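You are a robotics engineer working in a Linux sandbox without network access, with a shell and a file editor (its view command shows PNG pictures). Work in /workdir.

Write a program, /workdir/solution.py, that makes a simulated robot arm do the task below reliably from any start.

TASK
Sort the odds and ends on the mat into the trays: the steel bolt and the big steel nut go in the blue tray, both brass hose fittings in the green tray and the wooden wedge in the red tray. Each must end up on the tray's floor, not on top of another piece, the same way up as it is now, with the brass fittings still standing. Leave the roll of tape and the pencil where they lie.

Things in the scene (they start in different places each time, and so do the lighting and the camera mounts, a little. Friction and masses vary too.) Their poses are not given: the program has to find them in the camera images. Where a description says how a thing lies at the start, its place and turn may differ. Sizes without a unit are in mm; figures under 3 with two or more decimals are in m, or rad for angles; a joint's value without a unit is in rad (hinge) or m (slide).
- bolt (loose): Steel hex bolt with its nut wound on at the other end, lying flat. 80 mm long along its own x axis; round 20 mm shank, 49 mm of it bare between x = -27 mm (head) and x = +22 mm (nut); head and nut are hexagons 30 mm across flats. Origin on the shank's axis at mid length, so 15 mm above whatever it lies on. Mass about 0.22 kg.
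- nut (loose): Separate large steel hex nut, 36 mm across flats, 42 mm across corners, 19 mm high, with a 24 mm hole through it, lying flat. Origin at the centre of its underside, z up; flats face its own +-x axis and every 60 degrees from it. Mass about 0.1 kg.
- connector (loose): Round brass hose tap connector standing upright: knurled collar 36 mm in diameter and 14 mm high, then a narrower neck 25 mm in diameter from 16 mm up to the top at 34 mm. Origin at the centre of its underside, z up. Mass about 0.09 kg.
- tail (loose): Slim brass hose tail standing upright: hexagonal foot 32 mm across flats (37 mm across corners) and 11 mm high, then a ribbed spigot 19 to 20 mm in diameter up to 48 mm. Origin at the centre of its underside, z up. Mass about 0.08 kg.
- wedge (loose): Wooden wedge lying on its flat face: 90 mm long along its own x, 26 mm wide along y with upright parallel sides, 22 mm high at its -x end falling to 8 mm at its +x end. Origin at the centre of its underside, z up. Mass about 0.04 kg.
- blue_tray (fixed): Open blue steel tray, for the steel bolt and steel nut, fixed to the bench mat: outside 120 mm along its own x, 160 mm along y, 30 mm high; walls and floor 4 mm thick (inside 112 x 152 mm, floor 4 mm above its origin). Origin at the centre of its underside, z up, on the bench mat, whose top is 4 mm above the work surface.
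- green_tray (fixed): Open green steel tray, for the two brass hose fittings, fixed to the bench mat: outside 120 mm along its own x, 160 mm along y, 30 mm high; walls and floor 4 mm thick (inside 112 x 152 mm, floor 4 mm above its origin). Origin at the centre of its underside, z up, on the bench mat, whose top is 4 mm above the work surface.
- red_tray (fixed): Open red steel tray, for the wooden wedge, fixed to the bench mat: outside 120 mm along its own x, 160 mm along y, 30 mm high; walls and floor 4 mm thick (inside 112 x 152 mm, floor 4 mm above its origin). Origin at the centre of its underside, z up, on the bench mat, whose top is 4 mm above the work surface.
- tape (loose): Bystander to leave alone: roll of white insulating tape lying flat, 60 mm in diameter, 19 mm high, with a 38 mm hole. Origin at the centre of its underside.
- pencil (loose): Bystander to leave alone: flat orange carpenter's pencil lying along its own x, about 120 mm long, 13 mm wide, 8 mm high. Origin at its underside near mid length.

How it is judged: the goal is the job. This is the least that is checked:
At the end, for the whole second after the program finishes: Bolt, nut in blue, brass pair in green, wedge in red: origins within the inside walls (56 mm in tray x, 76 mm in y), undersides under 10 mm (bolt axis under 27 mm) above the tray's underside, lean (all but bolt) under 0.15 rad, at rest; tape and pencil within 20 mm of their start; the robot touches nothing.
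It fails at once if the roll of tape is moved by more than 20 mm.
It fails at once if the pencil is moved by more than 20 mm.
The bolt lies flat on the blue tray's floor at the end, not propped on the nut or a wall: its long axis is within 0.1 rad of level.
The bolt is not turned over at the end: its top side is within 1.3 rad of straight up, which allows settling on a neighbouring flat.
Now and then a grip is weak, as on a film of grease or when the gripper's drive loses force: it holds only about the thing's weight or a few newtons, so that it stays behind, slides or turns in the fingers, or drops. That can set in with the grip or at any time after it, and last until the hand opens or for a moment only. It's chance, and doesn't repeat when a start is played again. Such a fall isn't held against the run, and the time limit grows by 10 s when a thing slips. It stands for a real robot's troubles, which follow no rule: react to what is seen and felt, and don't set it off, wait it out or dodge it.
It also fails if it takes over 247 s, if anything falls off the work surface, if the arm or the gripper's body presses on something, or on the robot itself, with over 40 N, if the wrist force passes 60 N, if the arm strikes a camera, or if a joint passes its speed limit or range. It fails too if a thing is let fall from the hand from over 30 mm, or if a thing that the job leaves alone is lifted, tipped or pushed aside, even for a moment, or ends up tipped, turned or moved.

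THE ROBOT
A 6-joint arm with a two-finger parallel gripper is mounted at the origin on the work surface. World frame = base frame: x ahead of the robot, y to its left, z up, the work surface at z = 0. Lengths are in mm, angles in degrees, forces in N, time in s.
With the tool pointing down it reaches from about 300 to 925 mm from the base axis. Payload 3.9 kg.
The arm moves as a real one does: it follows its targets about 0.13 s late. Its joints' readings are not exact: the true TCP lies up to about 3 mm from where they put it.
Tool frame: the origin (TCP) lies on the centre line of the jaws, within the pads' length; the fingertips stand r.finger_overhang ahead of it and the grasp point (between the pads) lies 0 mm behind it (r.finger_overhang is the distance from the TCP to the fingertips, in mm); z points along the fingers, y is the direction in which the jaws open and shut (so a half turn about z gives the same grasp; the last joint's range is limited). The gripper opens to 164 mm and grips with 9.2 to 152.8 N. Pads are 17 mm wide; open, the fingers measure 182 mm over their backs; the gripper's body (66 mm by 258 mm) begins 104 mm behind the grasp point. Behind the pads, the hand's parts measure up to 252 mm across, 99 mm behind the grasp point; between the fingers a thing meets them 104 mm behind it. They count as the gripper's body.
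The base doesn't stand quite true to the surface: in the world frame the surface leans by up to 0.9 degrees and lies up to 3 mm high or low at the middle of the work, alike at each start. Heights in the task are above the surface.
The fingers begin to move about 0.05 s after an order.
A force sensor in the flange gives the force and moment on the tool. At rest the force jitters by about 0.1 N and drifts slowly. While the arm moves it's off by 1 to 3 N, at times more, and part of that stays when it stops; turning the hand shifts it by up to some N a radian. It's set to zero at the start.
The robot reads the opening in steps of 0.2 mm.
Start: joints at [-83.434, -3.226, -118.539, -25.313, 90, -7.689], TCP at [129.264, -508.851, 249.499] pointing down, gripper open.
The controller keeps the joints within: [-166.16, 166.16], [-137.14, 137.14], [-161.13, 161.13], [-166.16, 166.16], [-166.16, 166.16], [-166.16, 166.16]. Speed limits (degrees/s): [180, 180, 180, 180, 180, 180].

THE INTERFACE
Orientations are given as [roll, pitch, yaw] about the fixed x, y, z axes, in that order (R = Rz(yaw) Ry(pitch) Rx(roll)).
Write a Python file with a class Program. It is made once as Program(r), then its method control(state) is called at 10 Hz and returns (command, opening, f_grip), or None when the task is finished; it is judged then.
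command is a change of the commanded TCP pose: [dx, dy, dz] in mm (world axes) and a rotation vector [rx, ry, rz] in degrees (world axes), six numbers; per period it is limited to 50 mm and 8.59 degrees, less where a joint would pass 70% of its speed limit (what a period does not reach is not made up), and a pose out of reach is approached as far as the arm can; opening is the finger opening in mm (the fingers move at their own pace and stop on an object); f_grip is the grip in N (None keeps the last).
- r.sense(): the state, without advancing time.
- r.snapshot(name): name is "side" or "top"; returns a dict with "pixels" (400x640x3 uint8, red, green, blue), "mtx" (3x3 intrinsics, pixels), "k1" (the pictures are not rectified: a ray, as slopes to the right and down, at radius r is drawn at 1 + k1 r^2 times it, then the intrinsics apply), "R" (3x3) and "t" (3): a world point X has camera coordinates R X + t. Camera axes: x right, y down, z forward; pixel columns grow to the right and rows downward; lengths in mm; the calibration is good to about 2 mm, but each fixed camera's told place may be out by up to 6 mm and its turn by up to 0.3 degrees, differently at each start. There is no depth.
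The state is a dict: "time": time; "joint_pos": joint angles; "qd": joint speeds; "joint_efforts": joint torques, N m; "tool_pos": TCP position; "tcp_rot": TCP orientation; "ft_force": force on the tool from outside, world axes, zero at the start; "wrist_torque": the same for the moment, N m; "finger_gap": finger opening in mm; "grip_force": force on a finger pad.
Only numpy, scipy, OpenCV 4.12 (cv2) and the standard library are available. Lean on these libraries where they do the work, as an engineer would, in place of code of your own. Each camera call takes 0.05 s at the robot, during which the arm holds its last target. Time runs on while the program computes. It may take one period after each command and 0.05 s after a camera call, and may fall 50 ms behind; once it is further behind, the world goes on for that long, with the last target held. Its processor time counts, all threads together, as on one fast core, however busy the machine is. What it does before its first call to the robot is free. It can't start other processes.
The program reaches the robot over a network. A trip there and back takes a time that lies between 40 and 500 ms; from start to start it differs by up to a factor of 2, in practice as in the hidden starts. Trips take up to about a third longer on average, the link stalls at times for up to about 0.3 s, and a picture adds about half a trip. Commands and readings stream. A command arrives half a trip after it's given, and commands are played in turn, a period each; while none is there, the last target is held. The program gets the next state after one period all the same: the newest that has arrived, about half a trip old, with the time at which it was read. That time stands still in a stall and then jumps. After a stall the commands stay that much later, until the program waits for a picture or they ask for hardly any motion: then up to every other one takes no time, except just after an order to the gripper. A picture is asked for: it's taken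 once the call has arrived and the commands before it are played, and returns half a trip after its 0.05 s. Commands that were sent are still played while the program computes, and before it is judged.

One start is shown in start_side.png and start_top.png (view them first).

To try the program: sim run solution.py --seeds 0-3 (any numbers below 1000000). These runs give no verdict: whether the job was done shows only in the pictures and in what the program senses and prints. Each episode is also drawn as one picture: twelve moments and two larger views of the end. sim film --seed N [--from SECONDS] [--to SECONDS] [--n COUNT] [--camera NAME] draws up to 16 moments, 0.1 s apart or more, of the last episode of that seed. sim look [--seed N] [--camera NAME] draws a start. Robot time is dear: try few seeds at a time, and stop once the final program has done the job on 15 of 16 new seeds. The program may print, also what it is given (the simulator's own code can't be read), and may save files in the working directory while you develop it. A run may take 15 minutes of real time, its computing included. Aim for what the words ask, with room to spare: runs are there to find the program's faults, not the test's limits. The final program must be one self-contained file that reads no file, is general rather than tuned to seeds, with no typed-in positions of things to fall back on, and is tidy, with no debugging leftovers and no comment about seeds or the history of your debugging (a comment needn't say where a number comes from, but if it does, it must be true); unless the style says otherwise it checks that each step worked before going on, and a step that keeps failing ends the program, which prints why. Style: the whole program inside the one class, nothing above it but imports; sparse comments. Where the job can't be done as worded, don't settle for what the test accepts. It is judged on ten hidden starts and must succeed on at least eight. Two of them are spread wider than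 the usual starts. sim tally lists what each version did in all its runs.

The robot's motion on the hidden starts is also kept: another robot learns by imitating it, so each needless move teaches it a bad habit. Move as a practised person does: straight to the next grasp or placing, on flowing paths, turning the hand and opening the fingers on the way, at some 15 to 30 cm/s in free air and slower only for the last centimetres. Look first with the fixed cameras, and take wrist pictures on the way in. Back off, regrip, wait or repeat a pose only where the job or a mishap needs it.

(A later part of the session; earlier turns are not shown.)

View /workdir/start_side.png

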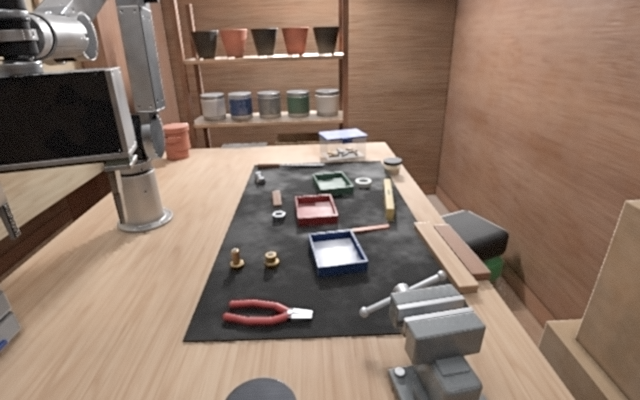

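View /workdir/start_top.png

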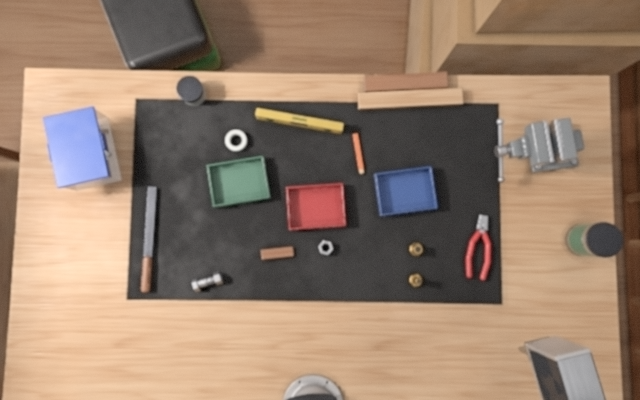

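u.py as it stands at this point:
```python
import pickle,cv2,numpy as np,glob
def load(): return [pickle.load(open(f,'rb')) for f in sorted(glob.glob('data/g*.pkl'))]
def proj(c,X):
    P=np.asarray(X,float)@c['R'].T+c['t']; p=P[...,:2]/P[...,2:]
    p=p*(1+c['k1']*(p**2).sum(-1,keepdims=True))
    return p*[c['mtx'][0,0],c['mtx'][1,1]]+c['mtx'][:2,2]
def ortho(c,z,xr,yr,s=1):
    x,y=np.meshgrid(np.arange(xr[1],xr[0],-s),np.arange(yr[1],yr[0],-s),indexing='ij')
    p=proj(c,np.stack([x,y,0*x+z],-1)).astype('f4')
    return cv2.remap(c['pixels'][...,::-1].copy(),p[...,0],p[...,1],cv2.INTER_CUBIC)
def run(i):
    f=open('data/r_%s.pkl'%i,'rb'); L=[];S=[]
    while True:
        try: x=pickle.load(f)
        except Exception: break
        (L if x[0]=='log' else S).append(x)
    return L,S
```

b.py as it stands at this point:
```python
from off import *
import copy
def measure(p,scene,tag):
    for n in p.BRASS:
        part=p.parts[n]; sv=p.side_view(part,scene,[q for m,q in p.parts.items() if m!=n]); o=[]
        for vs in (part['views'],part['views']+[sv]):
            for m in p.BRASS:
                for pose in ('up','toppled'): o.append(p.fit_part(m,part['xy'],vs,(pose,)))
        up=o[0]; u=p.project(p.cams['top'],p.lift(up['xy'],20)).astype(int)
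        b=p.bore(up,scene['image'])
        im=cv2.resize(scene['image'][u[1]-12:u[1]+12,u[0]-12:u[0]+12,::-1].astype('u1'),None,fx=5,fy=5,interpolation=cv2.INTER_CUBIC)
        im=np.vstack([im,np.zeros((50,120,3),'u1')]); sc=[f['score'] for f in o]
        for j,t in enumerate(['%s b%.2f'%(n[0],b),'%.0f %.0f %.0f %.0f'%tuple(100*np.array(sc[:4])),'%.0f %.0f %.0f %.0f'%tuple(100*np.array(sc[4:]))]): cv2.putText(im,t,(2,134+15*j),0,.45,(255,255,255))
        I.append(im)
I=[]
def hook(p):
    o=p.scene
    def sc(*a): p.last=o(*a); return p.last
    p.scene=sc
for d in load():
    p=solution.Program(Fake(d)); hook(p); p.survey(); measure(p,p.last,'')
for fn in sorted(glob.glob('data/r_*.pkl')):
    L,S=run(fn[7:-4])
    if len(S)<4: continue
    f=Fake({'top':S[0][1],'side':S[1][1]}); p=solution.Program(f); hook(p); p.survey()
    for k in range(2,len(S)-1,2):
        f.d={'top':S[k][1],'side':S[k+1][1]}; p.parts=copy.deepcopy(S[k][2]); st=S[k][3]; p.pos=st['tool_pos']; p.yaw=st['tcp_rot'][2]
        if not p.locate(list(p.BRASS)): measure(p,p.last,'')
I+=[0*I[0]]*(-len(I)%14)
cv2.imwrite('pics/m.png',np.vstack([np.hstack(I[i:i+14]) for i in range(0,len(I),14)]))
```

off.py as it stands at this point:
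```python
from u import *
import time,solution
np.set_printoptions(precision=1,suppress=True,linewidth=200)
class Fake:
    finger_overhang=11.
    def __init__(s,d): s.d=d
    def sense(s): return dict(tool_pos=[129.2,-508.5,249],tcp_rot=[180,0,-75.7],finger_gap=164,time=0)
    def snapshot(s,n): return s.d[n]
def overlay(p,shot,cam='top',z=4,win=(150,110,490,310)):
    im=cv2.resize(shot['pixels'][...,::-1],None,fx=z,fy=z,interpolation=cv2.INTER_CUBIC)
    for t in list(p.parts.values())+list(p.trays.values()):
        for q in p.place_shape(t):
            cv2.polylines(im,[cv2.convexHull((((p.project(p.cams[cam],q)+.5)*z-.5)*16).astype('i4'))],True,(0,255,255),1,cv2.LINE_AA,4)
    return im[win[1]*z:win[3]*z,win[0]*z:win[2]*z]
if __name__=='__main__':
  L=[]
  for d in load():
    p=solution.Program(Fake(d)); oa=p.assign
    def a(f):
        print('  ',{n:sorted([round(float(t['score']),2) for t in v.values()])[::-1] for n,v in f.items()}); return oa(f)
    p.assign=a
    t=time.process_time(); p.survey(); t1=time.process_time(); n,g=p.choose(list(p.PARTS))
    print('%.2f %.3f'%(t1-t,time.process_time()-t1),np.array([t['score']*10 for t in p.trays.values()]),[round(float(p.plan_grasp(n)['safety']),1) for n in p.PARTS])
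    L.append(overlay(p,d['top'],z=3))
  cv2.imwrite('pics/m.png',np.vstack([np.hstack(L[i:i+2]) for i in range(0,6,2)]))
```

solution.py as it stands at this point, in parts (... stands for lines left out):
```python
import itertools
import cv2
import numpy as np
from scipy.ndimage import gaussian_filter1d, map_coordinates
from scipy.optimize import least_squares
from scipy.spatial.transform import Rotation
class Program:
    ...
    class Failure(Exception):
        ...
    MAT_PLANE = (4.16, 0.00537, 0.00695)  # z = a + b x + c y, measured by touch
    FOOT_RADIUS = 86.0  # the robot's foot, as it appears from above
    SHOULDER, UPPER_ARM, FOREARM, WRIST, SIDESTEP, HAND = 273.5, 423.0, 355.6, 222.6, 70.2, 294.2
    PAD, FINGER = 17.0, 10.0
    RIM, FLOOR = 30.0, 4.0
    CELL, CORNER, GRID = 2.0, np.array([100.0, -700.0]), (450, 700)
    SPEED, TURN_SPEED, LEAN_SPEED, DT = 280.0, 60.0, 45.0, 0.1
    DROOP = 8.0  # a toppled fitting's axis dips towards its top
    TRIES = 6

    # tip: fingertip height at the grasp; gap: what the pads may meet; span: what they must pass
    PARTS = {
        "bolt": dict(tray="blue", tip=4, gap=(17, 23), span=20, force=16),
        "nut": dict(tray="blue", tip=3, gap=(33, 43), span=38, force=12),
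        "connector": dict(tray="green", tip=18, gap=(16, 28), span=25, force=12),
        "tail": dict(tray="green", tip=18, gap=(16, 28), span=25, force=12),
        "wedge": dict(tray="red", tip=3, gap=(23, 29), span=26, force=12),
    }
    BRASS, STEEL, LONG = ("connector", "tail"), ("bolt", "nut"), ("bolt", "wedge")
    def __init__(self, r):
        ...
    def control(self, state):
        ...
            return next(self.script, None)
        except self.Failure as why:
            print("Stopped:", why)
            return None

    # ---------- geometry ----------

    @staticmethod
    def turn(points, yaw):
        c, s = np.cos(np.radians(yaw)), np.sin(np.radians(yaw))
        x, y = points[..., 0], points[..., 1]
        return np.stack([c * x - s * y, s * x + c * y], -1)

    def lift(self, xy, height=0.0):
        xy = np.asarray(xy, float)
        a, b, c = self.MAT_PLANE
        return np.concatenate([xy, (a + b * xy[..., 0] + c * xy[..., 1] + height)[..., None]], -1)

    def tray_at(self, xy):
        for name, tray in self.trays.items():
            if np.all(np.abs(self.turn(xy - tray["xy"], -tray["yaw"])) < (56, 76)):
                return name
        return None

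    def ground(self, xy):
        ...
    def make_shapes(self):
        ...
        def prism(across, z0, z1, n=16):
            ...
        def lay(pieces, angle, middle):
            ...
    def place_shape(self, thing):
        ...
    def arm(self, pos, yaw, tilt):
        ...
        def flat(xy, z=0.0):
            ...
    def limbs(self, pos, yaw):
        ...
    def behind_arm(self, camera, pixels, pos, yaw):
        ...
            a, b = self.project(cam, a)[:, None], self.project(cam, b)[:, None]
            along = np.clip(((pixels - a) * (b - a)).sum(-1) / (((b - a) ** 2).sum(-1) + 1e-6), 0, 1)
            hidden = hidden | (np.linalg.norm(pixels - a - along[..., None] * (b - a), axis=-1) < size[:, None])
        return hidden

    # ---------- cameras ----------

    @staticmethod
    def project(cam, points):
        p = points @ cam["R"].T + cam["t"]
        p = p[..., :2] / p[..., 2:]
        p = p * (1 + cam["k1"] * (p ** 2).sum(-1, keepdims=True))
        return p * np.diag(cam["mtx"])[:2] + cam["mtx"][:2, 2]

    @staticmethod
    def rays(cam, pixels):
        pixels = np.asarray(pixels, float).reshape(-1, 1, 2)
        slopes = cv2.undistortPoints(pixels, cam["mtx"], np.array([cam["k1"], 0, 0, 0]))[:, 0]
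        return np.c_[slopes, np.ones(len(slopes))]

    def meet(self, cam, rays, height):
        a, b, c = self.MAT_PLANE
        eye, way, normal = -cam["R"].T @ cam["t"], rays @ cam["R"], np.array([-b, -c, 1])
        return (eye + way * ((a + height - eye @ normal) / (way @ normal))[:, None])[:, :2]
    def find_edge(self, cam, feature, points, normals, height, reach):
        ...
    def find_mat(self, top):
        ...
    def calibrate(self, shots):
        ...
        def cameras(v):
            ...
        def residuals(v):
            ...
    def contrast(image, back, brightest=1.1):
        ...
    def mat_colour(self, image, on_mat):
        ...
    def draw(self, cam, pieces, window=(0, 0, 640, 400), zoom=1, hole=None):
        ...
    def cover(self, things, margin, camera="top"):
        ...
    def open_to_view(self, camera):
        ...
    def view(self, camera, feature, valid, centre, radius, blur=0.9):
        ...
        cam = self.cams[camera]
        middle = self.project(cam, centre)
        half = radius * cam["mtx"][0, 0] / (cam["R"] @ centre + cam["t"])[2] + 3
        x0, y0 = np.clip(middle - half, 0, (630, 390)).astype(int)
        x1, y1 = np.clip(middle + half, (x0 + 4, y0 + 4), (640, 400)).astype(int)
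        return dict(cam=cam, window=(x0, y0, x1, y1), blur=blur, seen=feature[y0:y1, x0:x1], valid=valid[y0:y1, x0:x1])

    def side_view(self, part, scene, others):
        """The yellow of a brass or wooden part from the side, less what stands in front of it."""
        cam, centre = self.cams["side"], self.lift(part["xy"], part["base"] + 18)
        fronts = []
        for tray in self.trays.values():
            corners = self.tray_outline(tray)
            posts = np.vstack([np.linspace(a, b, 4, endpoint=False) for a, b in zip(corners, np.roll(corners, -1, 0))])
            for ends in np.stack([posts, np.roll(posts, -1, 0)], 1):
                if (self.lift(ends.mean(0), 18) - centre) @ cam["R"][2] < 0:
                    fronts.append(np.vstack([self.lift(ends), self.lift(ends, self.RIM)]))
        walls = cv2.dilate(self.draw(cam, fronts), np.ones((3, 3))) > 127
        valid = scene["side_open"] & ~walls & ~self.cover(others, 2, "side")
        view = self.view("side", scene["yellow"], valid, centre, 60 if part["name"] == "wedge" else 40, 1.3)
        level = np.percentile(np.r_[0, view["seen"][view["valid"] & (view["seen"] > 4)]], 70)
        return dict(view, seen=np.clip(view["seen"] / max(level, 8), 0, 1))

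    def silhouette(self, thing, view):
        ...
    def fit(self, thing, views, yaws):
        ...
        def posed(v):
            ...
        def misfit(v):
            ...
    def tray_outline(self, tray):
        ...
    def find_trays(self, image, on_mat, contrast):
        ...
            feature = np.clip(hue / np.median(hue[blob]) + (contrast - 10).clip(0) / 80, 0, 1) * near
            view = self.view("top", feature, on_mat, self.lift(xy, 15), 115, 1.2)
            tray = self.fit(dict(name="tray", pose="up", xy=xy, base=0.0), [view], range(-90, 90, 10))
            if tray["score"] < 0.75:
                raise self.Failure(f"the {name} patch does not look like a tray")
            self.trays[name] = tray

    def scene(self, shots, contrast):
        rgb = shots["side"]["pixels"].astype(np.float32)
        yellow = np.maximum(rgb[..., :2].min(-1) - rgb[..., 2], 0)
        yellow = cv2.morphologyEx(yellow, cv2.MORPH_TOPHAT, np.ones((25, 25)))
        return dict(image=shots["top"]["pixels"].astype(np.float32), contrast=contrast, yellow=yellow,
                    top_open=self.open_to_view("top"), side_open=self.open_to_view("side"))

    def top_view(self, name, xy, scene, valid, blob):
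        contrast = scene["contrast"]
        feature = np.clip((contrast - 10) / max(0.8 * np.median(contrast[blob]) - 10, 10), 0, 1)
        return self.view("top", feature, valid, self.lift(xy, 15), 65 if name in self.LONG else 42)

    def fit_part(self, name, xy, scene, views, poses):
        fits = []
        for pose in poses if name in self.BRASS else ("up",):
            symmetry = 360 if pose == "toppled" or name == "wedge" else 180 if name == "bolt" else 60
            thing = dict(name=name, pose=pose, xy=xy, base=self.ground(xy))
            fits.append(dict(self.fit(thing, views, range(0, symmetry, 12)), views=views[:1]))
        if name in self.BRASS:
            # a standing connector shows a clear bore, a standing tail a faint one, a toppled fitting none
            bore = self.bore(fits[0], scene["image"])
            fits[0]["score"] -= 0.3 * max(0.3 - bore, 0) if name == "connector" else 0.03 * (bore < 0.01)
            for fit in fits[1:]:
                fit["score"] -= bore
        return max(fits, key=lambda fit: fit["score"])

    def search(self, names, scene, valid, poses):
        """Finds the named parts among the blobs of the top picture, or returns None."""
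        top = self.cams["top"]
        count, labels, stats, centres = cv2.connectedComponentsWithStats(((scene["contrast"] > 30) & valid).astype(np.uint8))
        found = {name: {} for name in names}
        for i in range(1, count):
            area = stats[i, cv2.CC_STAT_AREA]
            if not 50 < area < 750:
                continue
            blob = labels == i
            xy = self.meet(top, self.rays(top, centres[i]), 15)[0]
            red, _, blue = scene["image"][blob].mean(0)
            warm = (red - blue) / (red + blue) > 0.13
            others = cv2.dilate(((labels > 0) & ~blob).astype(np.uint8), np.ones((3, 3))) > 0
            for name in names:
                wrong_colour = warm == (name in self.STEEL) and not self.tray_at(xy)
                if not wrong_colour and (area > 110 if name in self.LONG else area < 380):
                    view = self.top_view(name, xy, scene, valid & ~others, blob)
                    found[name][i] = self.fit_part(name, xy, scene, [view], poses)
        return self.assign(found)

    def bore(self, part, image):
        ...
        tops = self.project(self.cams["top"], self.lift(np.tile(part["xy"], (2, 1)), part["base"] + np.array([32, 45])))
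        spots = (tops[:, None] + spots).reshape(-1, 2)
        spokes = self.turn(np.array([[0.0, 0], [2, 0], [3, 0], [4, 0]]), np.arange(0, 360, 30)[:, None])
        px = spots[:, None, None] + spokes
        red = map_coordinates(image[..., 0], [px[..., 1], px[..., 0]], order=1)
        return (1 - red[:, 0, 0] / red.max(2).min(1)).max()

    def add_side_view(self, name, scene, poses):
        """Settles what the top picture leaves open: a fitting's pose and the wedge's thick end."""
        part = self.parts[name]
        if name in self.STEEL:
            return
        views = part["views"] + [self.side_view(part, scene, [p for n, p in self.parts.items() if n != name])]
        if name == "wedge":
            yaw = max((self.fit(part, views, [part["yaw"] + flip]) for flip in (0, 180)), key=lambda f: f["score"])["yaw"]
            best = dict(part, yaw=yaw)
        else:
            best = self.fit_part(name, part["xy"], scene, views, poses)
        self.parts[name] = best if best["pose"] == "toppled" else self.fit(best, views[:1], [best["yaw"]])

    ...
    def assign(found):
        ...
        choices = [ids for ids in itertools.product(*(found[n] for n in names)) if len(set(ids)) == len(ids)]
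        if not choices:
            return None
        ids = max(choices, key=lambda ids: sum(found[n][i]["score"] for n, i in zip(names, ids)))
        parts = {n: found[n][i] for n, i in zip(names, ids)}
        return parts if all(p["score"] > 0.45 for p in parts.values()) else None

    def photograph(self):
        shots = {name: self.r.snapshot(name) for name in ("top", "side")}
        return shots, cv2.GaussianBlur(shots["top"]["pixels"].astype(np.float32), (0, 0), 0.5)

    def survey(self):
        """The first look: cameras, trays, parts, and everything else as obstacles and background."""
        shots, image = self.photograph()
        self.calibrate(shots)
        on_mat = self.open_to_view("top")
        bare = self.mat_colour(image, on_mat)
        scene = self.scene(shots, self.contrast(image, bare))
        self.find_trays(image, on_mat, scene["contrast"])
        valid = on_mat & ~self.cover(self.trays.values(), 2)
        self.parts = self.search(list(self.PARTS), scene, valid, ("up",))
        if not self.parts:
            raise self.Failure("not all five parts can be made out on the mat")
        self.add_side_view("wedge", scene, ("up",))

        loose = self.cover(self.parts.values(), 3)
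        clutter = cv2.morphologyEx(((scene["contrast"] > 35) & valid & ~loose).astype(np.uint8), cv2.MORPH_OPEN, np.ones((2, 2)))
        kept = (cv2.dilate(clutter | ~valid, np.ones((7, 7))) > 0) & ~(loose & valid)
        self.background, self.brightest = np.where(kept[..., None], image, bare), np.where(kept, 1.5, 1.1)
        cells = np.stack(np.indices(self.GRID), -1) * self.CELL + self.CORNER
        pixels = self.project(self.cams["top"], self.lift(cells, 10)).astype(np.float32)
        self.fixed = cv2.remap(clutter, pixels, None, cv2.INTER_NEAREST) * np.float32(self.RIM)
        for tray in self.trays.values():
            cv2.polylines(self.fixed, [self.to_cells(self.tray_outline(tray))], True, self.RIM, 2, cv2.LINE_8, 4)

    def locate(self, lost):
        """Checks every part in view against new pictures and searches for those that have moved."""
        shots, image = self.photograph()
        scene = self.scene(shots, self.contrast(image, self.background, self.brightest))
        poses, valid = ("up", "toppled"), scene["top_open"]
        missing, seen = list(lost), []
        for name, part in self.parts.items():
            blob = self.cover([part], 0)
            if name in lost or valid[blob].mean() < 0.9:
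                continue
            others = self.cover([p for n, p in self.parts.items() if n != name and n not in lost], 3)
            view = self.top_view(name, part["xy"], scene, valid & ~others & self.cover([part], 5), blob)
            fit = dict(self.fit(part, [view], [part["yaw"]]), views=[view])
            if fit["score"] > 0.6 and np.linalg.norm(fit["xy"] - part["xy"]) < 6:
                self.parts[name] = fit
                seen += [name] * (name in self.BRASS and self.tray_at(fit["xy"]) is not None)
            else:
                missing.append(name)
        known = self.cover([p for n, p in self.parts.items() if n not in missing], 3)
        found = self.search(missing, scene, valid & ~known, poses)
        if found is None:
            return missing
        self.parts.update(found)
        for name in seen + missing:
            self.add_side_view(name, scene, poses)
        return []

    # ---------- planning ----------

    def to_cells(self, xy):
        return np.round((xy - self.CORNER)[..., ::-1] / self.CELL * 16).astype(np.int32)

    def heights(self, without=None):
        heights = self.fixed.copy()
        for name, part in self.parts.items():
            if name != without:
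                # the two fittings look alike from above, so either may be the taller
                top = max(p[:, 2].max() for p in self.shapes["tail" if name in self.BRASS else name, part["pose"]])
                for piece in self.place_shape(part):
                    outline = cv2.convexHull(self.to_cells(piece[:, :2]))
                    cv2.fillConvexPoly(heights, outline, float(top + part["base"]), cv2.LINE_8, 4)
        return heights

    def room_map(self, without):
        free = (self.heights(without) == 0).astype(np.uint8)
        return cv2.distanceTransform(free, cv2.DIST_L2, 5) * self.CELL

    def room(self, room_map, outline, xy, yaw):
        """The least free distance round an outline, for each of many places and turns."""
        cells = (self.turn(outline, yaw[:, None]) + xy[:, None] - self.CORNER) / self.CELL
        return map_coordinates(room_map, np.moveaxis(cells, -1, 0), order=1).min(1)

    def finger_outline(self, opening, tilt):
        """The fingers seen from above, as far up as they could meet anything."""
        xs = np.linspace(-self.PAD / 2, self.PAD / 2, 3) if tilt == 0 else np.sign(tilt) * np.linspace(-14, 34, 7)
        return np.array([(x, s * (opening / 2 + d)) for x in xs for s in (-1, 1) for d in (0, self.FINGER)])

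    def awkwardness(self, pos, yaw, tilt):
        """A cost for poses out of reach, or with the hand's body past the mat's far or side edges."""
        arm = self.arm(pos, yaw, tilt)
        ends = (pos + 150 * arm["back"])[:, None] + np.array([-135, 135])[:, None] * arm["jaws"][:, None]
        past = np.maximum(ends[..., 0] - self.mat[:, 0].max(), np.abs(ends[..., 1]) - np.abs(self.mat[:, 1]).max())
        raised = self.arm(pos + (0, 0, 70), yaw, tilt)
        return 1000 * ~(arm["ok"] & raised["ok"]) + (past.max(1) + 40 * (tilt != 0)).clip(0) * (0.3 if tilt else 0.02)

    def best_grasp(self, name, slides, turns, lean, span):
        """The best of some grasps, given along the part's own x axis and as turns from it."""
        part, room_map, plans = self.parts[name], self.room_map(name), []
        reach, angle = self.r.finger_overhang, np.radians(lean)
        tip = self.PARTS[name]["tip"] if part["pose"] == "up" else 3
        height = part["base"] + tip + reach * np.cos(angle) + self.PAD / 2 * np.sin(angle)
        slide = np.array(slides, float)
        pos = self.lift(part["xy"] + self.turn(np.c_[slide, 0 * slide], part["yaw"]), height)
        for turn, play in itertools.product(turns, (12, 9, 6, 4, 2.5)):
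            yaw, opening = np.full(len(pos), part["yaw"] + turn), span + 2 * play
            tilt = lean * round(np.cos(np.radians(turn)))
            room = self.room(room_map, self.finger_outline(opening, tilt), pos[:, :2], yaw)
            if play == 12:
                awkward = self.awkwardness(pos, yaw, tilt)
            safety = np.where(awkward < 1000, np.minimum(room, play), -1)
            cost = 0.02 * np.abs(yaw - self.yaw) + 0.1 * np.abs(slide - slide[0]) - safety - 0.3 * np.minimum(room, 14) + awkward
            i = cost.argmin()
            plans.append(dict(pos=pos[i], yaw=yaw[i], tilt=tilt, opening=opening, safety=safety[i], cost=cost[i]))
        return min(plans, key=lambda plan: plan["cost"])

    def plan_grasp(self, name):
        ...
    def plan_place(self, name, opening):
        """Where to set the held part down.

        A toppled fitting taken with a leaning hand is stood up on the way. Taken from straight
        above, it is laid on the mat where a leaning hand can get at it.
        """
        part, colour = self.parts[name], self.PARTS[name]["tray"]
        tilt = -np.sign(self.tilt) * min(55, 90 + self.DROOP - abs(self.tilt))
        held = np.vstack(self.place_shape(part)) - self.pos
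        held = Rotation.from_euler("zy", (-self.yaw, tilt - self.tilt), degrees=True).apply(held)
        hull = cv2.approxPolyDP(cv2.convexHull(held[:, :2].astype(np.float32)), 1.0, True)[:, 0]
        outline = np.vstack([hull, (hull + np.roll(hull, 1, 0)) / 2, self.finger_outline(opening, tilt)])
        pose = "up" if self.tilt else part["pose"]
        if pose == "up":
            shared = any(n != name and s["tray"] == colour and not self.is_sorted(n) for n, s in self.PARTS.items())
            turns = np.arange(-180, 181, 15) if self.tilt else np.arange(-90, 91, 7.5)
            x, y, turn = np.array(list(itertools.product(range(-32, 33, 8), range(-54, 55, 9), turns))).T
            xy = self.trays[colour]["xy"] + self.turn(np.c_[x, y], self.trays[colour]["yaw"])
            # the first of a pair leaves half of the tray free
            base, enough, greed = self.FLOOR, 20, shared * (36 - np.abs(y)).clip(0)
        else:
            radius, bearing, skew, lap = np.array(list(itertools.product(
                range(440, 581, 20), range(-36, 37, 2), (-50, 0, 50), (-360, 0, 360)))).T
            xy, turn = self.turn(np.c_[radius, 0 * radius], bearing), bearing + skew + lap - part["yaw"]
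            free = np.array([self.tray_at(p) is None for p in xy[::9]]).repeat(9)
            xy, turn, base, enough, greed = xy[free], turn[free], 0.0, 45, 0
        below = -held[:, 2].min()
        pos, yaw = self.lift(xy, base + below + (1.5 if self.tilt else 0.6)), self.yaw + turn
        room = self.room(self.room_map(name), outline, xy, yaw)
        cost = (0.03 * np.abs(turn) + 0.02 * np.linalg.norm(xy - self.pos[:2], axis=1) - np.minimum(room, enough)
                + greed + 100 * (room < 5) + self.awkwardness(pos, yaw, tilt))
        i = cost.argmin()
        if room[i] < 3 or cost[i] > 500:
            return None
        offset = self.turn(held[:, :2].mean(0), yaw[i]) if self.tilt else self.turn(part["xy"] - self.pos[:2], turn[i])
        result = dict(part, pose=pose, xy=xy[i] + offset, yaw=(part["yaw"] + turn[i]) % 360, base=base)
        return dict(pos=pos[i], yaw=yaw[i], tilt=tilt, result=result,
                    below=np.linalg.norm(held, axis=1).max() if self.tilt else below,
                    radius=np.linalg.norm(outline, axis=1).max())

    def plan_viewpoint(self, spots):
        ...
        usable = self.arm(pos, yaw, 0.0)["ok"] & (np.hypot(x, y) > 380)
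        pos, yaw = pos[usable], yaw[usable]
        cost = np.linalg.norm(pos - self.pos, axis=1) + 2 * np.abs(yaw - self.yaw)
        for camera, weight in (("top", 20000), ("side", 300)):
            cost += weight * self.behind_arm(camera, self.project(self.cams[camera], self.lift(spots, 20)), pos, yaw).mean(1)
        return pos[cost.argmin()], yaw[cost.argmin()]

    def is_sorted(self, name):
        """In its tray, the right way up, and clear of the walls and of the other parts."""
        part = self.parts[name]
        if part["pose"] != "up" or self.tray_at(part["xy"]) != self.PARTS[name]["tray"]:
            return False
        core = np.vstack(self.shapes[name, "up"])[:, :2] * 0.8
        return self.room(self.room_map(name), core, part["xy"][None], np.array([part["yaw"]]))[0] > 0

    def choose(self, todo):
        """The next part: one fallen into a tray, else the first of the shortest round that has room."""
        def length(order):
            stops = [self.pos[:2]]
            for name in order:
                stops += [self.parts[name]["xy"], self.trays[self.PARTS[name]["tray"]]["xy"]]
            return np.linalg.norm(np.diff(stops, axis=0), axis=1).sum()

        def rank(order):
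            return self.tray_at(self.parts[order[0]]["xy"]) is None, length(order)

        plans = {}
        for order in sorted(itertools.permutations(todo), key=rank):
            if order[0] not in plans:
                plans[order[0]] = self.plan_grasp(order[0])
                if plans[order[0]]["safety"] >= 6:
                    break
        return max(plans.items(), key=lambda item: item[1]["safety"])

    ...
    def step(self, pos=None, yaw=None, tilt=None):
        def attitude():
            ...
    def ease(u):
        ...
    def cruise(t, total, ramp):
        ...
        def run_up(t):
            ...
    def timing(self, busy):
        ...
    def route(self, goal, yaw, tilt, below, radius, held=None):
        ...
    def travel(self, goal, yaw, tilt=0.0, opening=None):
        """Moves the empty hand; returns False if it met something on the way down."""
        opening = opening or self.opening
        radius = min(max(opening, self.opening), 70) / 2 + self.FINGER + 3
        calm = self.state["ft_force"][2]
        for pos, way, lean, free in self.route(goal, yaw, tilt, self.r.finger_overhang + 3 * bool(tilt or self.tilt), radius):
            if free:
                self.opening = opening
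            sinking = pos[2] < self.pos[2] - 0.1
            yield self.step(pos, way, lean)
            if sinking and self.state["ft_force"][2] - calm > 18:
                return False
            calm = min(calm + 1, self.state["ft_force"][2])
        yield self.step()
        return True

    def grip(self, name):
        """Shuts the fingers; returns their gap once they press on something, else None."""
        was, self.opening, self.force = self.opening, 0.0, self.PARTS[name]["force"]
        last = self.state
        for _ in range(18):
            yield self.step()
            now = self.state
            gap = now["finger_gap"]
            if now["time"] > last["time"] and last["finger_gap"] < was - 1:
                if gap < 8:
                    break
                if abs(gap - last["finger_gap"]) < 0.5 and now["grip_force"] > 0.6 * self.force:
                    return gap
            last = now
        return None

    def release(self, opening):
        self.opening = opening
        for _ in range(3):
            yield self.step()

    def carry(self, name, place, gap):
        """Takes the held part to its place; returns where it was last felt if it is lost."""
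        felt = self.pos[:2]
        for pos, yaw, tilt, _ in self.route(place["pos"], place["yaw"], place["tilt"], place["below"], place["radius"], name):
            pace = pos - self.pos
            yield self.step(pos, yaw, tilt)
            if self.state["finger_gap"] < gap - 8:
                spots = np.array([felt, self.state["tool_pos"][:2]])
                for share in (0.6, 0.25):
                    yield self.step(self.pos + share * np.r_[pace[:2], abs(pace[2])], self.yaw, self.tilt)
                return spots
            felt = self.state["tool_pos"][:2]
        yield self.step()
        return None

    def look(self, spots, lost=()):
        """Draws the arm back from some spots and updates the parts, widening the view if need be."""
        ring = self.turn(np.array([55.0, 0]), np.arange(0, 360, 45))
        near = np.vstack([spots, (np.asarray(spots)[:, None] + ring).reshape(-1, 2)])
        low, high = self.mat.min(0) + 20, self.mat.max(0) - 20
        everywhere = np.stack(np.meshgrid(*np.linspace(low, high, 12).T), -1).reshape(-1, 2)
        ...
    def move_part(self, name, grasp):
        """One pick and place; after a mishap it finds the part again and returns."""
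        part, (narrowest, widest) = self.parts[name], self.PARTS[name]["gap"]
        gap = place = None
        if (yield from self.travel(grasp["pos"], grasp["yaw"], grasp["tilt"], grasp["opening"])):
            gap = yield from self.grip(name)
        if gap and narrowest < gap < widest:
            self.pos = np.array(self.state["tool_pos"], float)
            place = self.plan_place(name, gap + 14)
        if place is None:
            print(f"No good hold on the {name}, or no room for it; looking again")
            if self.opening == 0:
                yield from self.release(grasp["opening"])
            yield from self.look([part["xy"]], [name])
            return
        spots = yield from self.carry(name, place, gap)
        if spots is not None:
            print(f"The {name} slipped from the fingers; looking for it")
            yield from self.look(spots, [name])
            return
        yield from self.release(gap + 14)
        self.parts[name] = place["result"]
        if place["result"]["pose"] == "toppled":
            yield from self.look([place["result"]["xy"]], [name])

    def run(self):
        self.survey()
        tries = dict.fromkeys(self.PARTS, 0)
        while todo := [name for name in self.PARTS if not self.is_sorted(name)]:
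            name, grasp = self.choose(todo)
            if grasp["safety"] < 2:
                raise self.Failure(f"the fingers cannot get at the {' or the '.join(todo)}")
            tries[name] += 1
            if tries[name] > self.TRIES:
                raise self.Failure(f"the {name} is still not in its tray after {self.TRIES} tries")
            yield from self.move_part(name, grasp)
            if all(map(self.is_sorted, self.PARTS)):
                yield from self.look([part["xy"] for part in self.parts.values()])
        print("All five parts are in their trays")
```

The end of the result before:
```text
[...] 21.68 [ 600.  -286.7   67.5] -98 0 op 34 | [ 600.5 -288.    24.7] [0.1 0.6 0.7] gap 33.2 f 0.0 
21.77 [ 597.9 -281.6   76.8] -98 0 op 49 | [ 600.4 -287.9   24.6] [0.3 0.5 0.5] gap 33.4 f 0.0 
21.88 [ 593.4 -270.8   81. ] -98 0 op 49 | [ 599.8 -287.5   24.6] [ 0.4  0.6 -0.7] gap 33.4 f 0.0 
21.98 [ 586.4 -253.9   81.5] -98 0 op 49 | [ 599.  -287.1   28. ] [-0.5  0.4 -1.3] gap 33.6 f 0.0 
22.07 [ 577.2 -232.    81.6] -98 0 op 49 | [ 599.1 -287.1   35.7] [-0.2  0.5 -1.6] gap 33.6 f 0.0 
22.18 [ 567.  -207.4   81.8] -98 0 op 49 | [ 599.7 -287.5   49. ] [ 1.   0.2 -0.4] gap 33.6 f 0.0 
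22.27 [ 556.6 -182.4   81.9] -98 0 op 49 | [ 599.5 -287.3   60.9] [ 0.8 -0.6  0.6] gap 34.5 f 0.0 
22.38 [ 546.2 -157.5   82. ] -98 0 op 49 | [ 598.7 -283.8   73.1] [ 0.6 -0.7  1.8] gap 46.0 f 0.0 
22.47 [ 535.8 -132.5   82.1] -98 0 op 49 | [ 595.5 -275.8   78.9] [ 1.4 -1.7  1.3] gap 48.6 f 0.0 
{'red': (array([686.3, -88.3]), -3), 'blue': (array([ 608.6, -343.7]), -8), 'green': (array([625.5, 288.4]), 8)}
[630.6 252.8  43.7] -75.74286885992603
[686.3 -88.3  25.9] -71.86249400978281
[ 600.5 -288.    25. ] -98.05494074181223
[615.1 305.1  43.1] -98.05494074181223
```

```bash
cd /workdir; python3 - <<'E'
s=open('solution.py').read()
def sub(a,b):
    global s
    assert s.count(a)==1,a
    s=s.replace(a,b)
def between(a,b,new):
    global s
    i=s.index(a); j=s.index(b,i) if b else len(s); s=s[:i]+new+s[j:]
sub("span=20, force=16","span=20, force=14")
sub('''    def lift(self''','''    @staticmethod
    def perimeter(points):
        """Closely spaced points round the convex hull of a footprint."""
        hull = cv2.convexHull(points[:, :2].astype(np.float32))[:, 0]
        hull = np.vstack([hull, hull[:1]])
        way = np.r_[0, np.linalg.norm(np.diff(hull, axis=0), axis=1).cumsum()]
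        marks = np.arange(0, way[-1], 3.0)
        return np.c_[np.interp(marks, way, hull[:, 0]), np.interp(marks, way, hull[:, 1])]

    def lift(self''')
between("    def finger_outline","    def awkwardness",'''    def finger_outline(self, opening, tilt):
        """The fingers seen from above, as far up as they could meet anything."""
        xs = (-self.PAD / 2, self.PAD / 2) if tilt == 0 else np.sign(tilt) * np.array([-14, 34])
        finger = self.perimeter(np.array([(x, opening / 2 + d) for x in xs for d in (0, self.FINGER)]))
        return np.vstack([finger, finger * (1, -1)])

''')
between("        for turn, play in itertools","        return min(plans",'''        for turn in turns:
            yaw, tilt = np.full(len(pos), part["yaw"] + turn), lean * round(np.cos(np.radians(turn)))
            effort = self.awkwardness(pos, yaw, tilt) + 0.02 * np.abs(yaw - self.yaw) + 0.1 * np.abs(slide - slide[0])
            for play, between, fingers in jaws[tilt]:
                room = self.room(room_map, fingers, pos[:, :2], yaw)
                possible = (effort < 1000) & (self.room(room_map, between, pos[:, :2], yaw) > 0)
                safety = np.where(possible, np.minimum(room, play), -20)
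                cost = effort - safety - 0.3 * np.minimum(room, 14)
                i = cost.argmin()
                plans.append(dict(pos=pos[i], yaw=yaw[i], tilt=tilt, opening=span + 2 * play, safety=safety[i], cost=cost[i]))
''')
sub('''        for turn in turns:
''','''        jaws = {tilt: [(play, np.linspace((0, -span / 2 - play), (0, span / 2 + play), 20), self.finger_outline(span + 2 * play, tilt))
                       for play in (12, 9, 6, 4, 2.5)] for tilt in {lean, -lean}}
        for turn in turns:
''')
sub("(0.3 if tilt else 0.02)","(0.3 if tilt else 0.05)")
between("        hull = cv2.approxPolyDP",'        pose = "up" if self.tilt','''        outline = np.vstack([self.perimeter(held), self.finger_outline(opening, tilt)])
''')
between("    def is_sorted","    def choose",'''    def is_sorted(self, name):
        """In its tray, the right way up, and clear of the walls and of the other parts."""
        part = self.parts[name]
        if part["pose"] != "up" or self.tray_at(part["xy"]) != self.PARTS[name]["tray"]:
            return False
        return self.lies_clear(name, self.heights(name))

''')
between("    def heights(","    def room_map",'''    def lies_clear(self, name, heights):
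        part = self.parts[name]
        rim = self.perimeter(np.vstack(self.shapes[name, part["pose"]]))
        core = self.turn(rim - np.clip(rim, -4, 4), part["yaw"]) + part["xy"]
        return not map_coordinates(heights, ((core - self.CORNER) / self.CELL).T, order=0).any()

    def heights(self, without=None):
        heights = self.fixed.copy()
        for name, part in self.parts.items():
            if name != without:
                top = max(p[:, 2].max() for p in self.shapes["tail" if name in self.BRASS else name, part["pose"]])
                top += part["base"] + 1.5 * self.RIM * (not self.lies_clear(name, self.fixed))  # it may be propped up
                for piece in self.place_shape(part):
                    cv2.fillConvexPoly(heights, cv2.convexHull(self.to_cells(piece[:, :2])), float(top), cv2.LINE_8, 4)
        return heights

''')
sub("def choose(self, todo):","def choose(self, todo, last):")
sub('''"""The next part: one fallen into a tray, else the first of the shortest round that has room."""''','''"""The next part that the fingers have room for: one out of place, else on the shortest round."""''')
sub('''is None, length(order)''','''is None, order[0] != last, length(order)''')
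sub("        tries = dict.fromkeys(self.PARTS, 0)\n","        tries, name = dict.fromkeys(self.PARTS, 0), None\n")
sub("[name for name in self.PARTS if not self.is_sorted(name)]","[n for n in self.PARTS if not self.is_sorted(n)]")
sub("self.choose(todo)","self.choose(todo, name)")

between("    def scene(","    def top_view",'''    def scene(self, pixels, contrast):
        return dict(image=pixels.astype(np.float32), contrast=contrast, open=self.open_to_view("top"))

''')
between("    def side_view(","        fronts = []",'''    def side_view(self, part, pixels):
        """The yellow of a brass or wooden part from the side, less what stands in front of it."""
        cam, centre = self.cams["side"], self.lift(part["xy"], part["base"] + 18)
        yellow = np.maximum(pixels[..., :2].min(-1).astype(np.float32) - pixels[..., 2], 0)
        yellow = cv2.morphologyEx(yellow, cv2.MORPH_TOPHAT, np.ones((25, 25)))
        others = [p for p in self.parts.values() if p is not part]
''')
sub('scene["side_open"]','self.open_to_view("side")')
sub('scene["yellow"]','yellow')
between("    def add_side_view","    @staticmethod\n    def assign",'''    def settle_direction(self, name, side_pixels):
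        """Finds which way the wedge or a toppled fitting points, which the top picture leaves in doubt."""
        part = self.parts[name]
        views = [part["view"], self.side_view(part, side_pixels)]
        turns = (0, 180) if name == "wedge" else range(0, 360, 45)
        best = max((self.fit(part, views, [part["yaw"] + turn]) for turn in turns), key=lambda fit: fit["score"])
        self.parts[name] = self.fit(best, views[:1], [best["yaw"]]) if name == "wedge" else best

''')
sub("def fit_part(self, name, xy, scene, views, poses):","def fit_part(self, name, xy, scene, view, poses):")
sub("dict(self.fit(thing, views, range(0, symmetry, 12)), views=views[:1])","self.fit(dict(thing, view=view), [view], range(0, symmetry, 12))")
sub("scene, [view], poses)","scene, view, poses)")
between("    def photograph","        self.find_trays(image",'''    @staticmethod
    def smooth(pixels):
        return cv2.GaussianBlur(pixels.astype(np.float32), (0, 0), 0.5)

    def survey(self):
        """The first look: cameras, trays, parts, and everything else as obstacles and background."""
        shots = {name: self.r.snapshot(name) for name in ("top", "side")}
        self.calibrate(shots)
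        image, on_mat = self.smooth(shots["top"]["pixels"]), self.open_to_view("top")
        bare = self.mat_colour(image, on_mat)
        scene = dict(image=shots["top"]["pixels"].astype(np.float32), contrast=self.contrast(image, bare))
''')
between("    def scene(","    def top_view","")
sub('self.add_side_view("wedge", scene, ("up",))','self.settle_direction("wedge", shots["side"]["pixels"])')
between("    def locate","    # ---------- planning",'''    def locate(self, lost):
        """Checks every part in view against a new picture; returns those that cannot be found."""
        pixels = self.r.snapshot("top")["pixels"]
        scene = dict(image=pixels.astype(np.float32), contrast=self.contrast(self.smooth(pixels), self.background, self.brightest))
        poses, valid, missing = ("up", "toppled"), self.open_to_view("top"), list(lost)
        for name, part in self.parts.items():
            blob = self.cover([part], 0)
            if name in lost or valid[blob].mean() < 0.9:
                continue
            others = self.cover([p for n, p in self.parts.items() if n != name and n not in lost], 3)
            view = self.top_view(name, part["xy"], scene, valid & ~others & self.cover([part], 5), blob)
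            fit = (self.fit_part(name, part["xy"], scene, view, poses) if name in self.BRASS
                   else self.fit(part, [view], [part["yaw"]]))
            if fit["pose"] == "up" and fit["score"] > 0.6 and np.linalg.norm(fit["xy"] - part["xy"]) < 6:
                self.parts[name] = fit
            else:
                missing.append(name)
        known = self.cover([p for n, p in self.parts.items() if n not in missing], 3)
        found = self.search(missing, scene, valid & ~known, poses)
        if found is None:
            return missing
        wedge = self.parts["wedge"]
        self.parts.update(found)
        doubtful = [n for n in missing if found[n]["pose"] == "toppled"]
        if "wedge" in found:
            # a wedge that stayed behind still points the same way
            if np.linalg.norm(found["wedge"]["xy"] - wedge["xy"]) > 10:
                doubtful.append("wedge")
            elif np.cos(np.radians(found["wedge"]["yaw"] - wedge["yaw"])) < 0:
                found["wedge"]["yaw"] = (found["wedge"]["yaw"] + 180) % 360
        if doubtful:
            side_pixels = self.r.snapshot("side")["pixels"]
            for name in doubtful:
                self.settle_direction(name, side_pixels)
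        return []

''')
between("    def carry(","    def look(",'''    def carry(self, name, place, gap):
        """Takes the held part to its place; returns where it was last felt if it is lost."""
        felt = self.pos[:2]
        for pos, yaw, tilt, _ in self.route(place["pos"], place["yaw"], place["tilt"], place["below"], place["radius"], name):
            pace = pos - self.pos
            yield self.step(pos, yaw, tilt)
            if self.state["finger_gap"] < gap - 8:
                spots = np.array([felt, self.state["tool_pos"][:2]])
                for share in (0.6, 0.25):
                    yield self.step(self.pos + share * np.r_[pace[:2], abs(pace[2])], self.yaw, self.tilt)
                return spots
            felt = self.state["tool_pos"][:2]
        yield self.step()
        return None

''')
between("    def release(","    def carry(",'''    def release(self, opening):
        """Opens the fingers; the readings, being late, tell meanwhile whether the set-down was clean."""
        self.opening, clean = opening, True
        for _ in range(3):
            yield self.step()
            clean &= self.state["finger_gap"] > 10 and self.state["ft_force"][2] < self.PUSH
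        return clean

''')
sub('''        yield from self.release(gap + 14)
        self.parts[name] = place["result"]
        if place["result"]["pose"] == "toppled":
''','''        clean = yield from self.release(gap + 14)
        self.parts[name] = place["result"]
        if not clean or place["result"]["pose"] == "toppled":
''')
sub('''        calm = self.state["ft_force"][2]
''','')
between("            if sinking and","        yield self.step()\n        return True",'''            if sinking and self.state["ft_force"][2] > self.PUSH:
                return False
''')
sub("    TRIES = 6\n","    PUSH = 16.0  # upward force that means contact\n    TRIES = 6\n")
open('solution.py','w').write(s)
E
sed -i 's/p.choose(list(p.PARTS))/p.choose(list(p.PARTS),None)/' off.py; python3 off.py | cut -c1-200; python3 t1.py | cut -c1-200
cat > fz.py <<'E'
from u import *
for fn in sorted(glob.glob('data/r_*.pkl')):
    L,S=run(fn[7:-4]); f=np.array([l[1]['ft_force'][2] for l in L if l[1]['grip_force']<.5 and l[2][2]>60]); print(fn[7:-4],f.min().round(1),f.max().round(1),end=' | ')
E
python3 fz.py
```

```text
   {'bolt': [0.86, 0.27, 0.25], 'nut': [0.85, 0.26, 0.22], 'connector': [0.96, 0.91, 0.31, 0.27, 0.07], 'tail': [0.97, 0.94, 0.34, 0.31, 0.13], 'wedge': [0.99, 0.73, 0.4, 0.4, 0.37]}
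0.42 0.029 [9.  9.4 9.5] [12.0, 12.0, 12.0, 12.0, 12.0]
   {'bolt': [0.79, 0.27, 0.27], 'nut': [0.82, 0.26, 0.2], 'connector': [0.97, 0.9, 0.31, 0.27], 'tail': [0.96, 0.94, 0.34, 0.32], 'wedge': [0.99, 0.69, 0.42, 0.41, 0.39]}
0.38 0.027 [9.2 9.3 9.8] [12.0, 12.0, 12.0, 12.0, 12.0]
   {'bolt': [0.85, 0.28, 0.24], 'nut': [0.84, 0.27, 0.23, 0.14], 'connector': [0.96, 0.89, 0.32, 0.27], 'tail': [0.96, 0.93, 0.36, 0.31], 'wedge': [0.99, 0.75, 0.41, 0.4, 0.4]}
0.36 0.014 [9.2 9.3 9.7] [12.0, 12.0, 12.0, 12.0, 12.0]
   {'bolt': [0.82, 0.29, 0.28], 'nut': [0.85, 0.28, 0.18], 'connector': [0.95, 0.93, 0.34, 0.27], 'tail': [0.95, 0.9, 0.37, 0.33], 'wedge': [0.98, 0.73, 0.41, 0.41, 0.41]}
0.37 0.033 [9.1 9.5 9.6] [12.0, 12.0, 12.0, 12.0, 12.0]
   {'bolt': [0.79, 0.28, 0.23], 'nut': [0.87, 0.29, 0.23, 0.11], 'connector': [0.96, 0.9, 0.31, 0.26], 'tail': [0.96, 0.94, 0.37, 0.31], 'wedge': [0.99, 0.71, 0.42, 0.4, 0.38]}
0.36 0.020 [9.3 9.6 9.5] [12.0, 12.0, 12.0, 12.0, 12.0]
   {'bolt': [0.74, 0.27, 0.24], 'nut': [0.85, 0.52, 0.25, 0.24], 'connector': [0.95, 0.93, 0.31, 0.27, 0.1], 'tail': [0.96, 0.91, 0.35, 0.32, 0.17], 'wedge': [0.99, 0.74, 0.51, 0.5, 0.39]}
0.43 0.019 [9.2 9.1 9.3] [12.0, 12.0, 12.0, 12.0, 12.0]
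   {'bolt': [0.76, 0.28, 0.24], 'nut': [0.87, 0.53, 0.27, 0.21], 'connector': [0.94, 0.92, 0.25], 'tail': [0.95, 0.9, 0.3], 'wedge': [0.98, 0.67, 0.44, 0.42, 0.42]}
0.41 0.017 [9.2 9.3 9.7] [12.0, 12.0, 12.0, 12.0, 12.0]
   {'bolt': [0.81, 0.75, 0.27, 0.24], 'nut': [0.83, 0.37, 0.27, 0.19], 'connector': [0.91, 0.9, 0.3, 0.27, 0.25, 0.11], 'tail': [0.96, 0.92, 0.33, 0.32, 0.3, 0.2], 'wedge': [0.99, 0.77, 0.68, 0.41, 0.
0.41 0.017 [9.4 9.5 9.4] [12.0, 12.0, 12.0, 12.0, 12.0]
   {'bolt': [0.91, 0.28, 0.27], 'nut': [0.79, 0.26, 0.23, 0.15], 'connector': [0.95, 0.88, 0.3, 0.24], 'tail': [0.95, 0.93, 0.34, 0.29], 'wedge': [0.98, 0.73, 0.56, 0.44, 0.41]}
0.35 0.014 [9.1 9.5 9.3] [12.0, 12.0, 12.0, 12.0, 12.0]
   {'bolt': [0.78, 0.27, 0.24], 'nut': [0.86, 0.24, 0.2], 'connector': [0.94, 0.88, 0.27], 'tail': [0.96, 0.91, 0.32], 'wedge': [0.99, 0.74, 0.43, 0.42, 0.39]}
0.33 0.015 [9.3 9.2 9.5] [12.0, 12.0, 12.0, 12.0, 12.0]
   {'bolt': [0.84, 0.28, 0.25], 'nut': [0.86, 0.26, 0.15], 'connector': [0.96, 0.92, 0.31, 0.23, -0.03, -0.03], 'tail': [0.97, 0.94, 0.35, 0.28, 0.06, 0.03], 'wedge': [0.99, 0.72, 0.42, 0.42, 0.4]}
0.38 0.020 [9.3 9.4 9.6] [12.0, 12.0, 12.0, 12.0, 12.0]
   {'bolt': [0.79, 0.27, 0.22], 'nut': [0.88, 0.25, 0.19], 'connector': [0.97, 0.94, 0.3, 0.25], 'tail': [0.96, 0.94, 0.34, 0.29], 'wedge': [0.99, 0.7, 0.43, 0.41, 0.4]}
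0.36 0.035 [9.4 9.4 9.6] [12.0, 12.0, 12.0, 12.0, 12.0]
0e70f survey 0.41
[] 0.09566638299999997 {'bolt': ('up', 0.76, False), 'nut': ('up', 0.8, True), 'connector': ('up', 0.95, True), 'tail': ('up', 0.94, True), 'wedge': ('up', 0.97, True)}
0.06424918000000002
0.010 0.013 0.027 0.026 0.011 b1c95 survey 0.38
[] 0.06894104400000023 {'bolt': ('up', 0.87, False), 'nut': ('up', 0.85, False), 'connector': ('up', 0.96, False), 'tail': ('up', 0.97, False), 'wedge': ('up', 0.99, False)}
0.04970981800000018
0.009 0.010 0.021 0.022 0.009 bb1dc survey 0.37
[] 0.07656774000000022 {'bolt': ('up', 0.91, True), 'nut': ('up', 0.8, True), 'connector': ('up', 0.94, True), 'tail': ('up', 0.95, True), 'wedge': ('up', 0.97, True)}
0.048817447999999874
0.011 0.013 0.027 0.027 0.010 d9099 survey 0.44
[] 0.08024641100000007 {'bolt': ('up', 0.93, True), 'nut': ('up', 0.8, True), 'connector': ('up', 0.97, True), 'tail': ('up', 0.96, True), 'wedge': ('up', 0.97, True)}
0.05357595000000037
0.009 0.012 0.025 0.024 0.010 
0e70f -1.8 1.2 | 1b1f5 -2.4 1.6 | 2a6c5 -1.3 1.7 | 2bdbc -2.0 1.3 | 48198 -2.4 1.8 | 6059a -3.1 1.7 | 6fc8f -1.9 2.2 | 7e2ed -1.9 1.8 | b1c95 -1.0 1.4 | bb1dc -2.4 2.6 | d4de4 -1.9 1.9 | d9099 -2.9 1.6 | dcdca -4.8 3.7 | e4a10 -2.0 1.5 | e4f42 -1.7 1.7 | e8947 -5.4 2.2 |
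```

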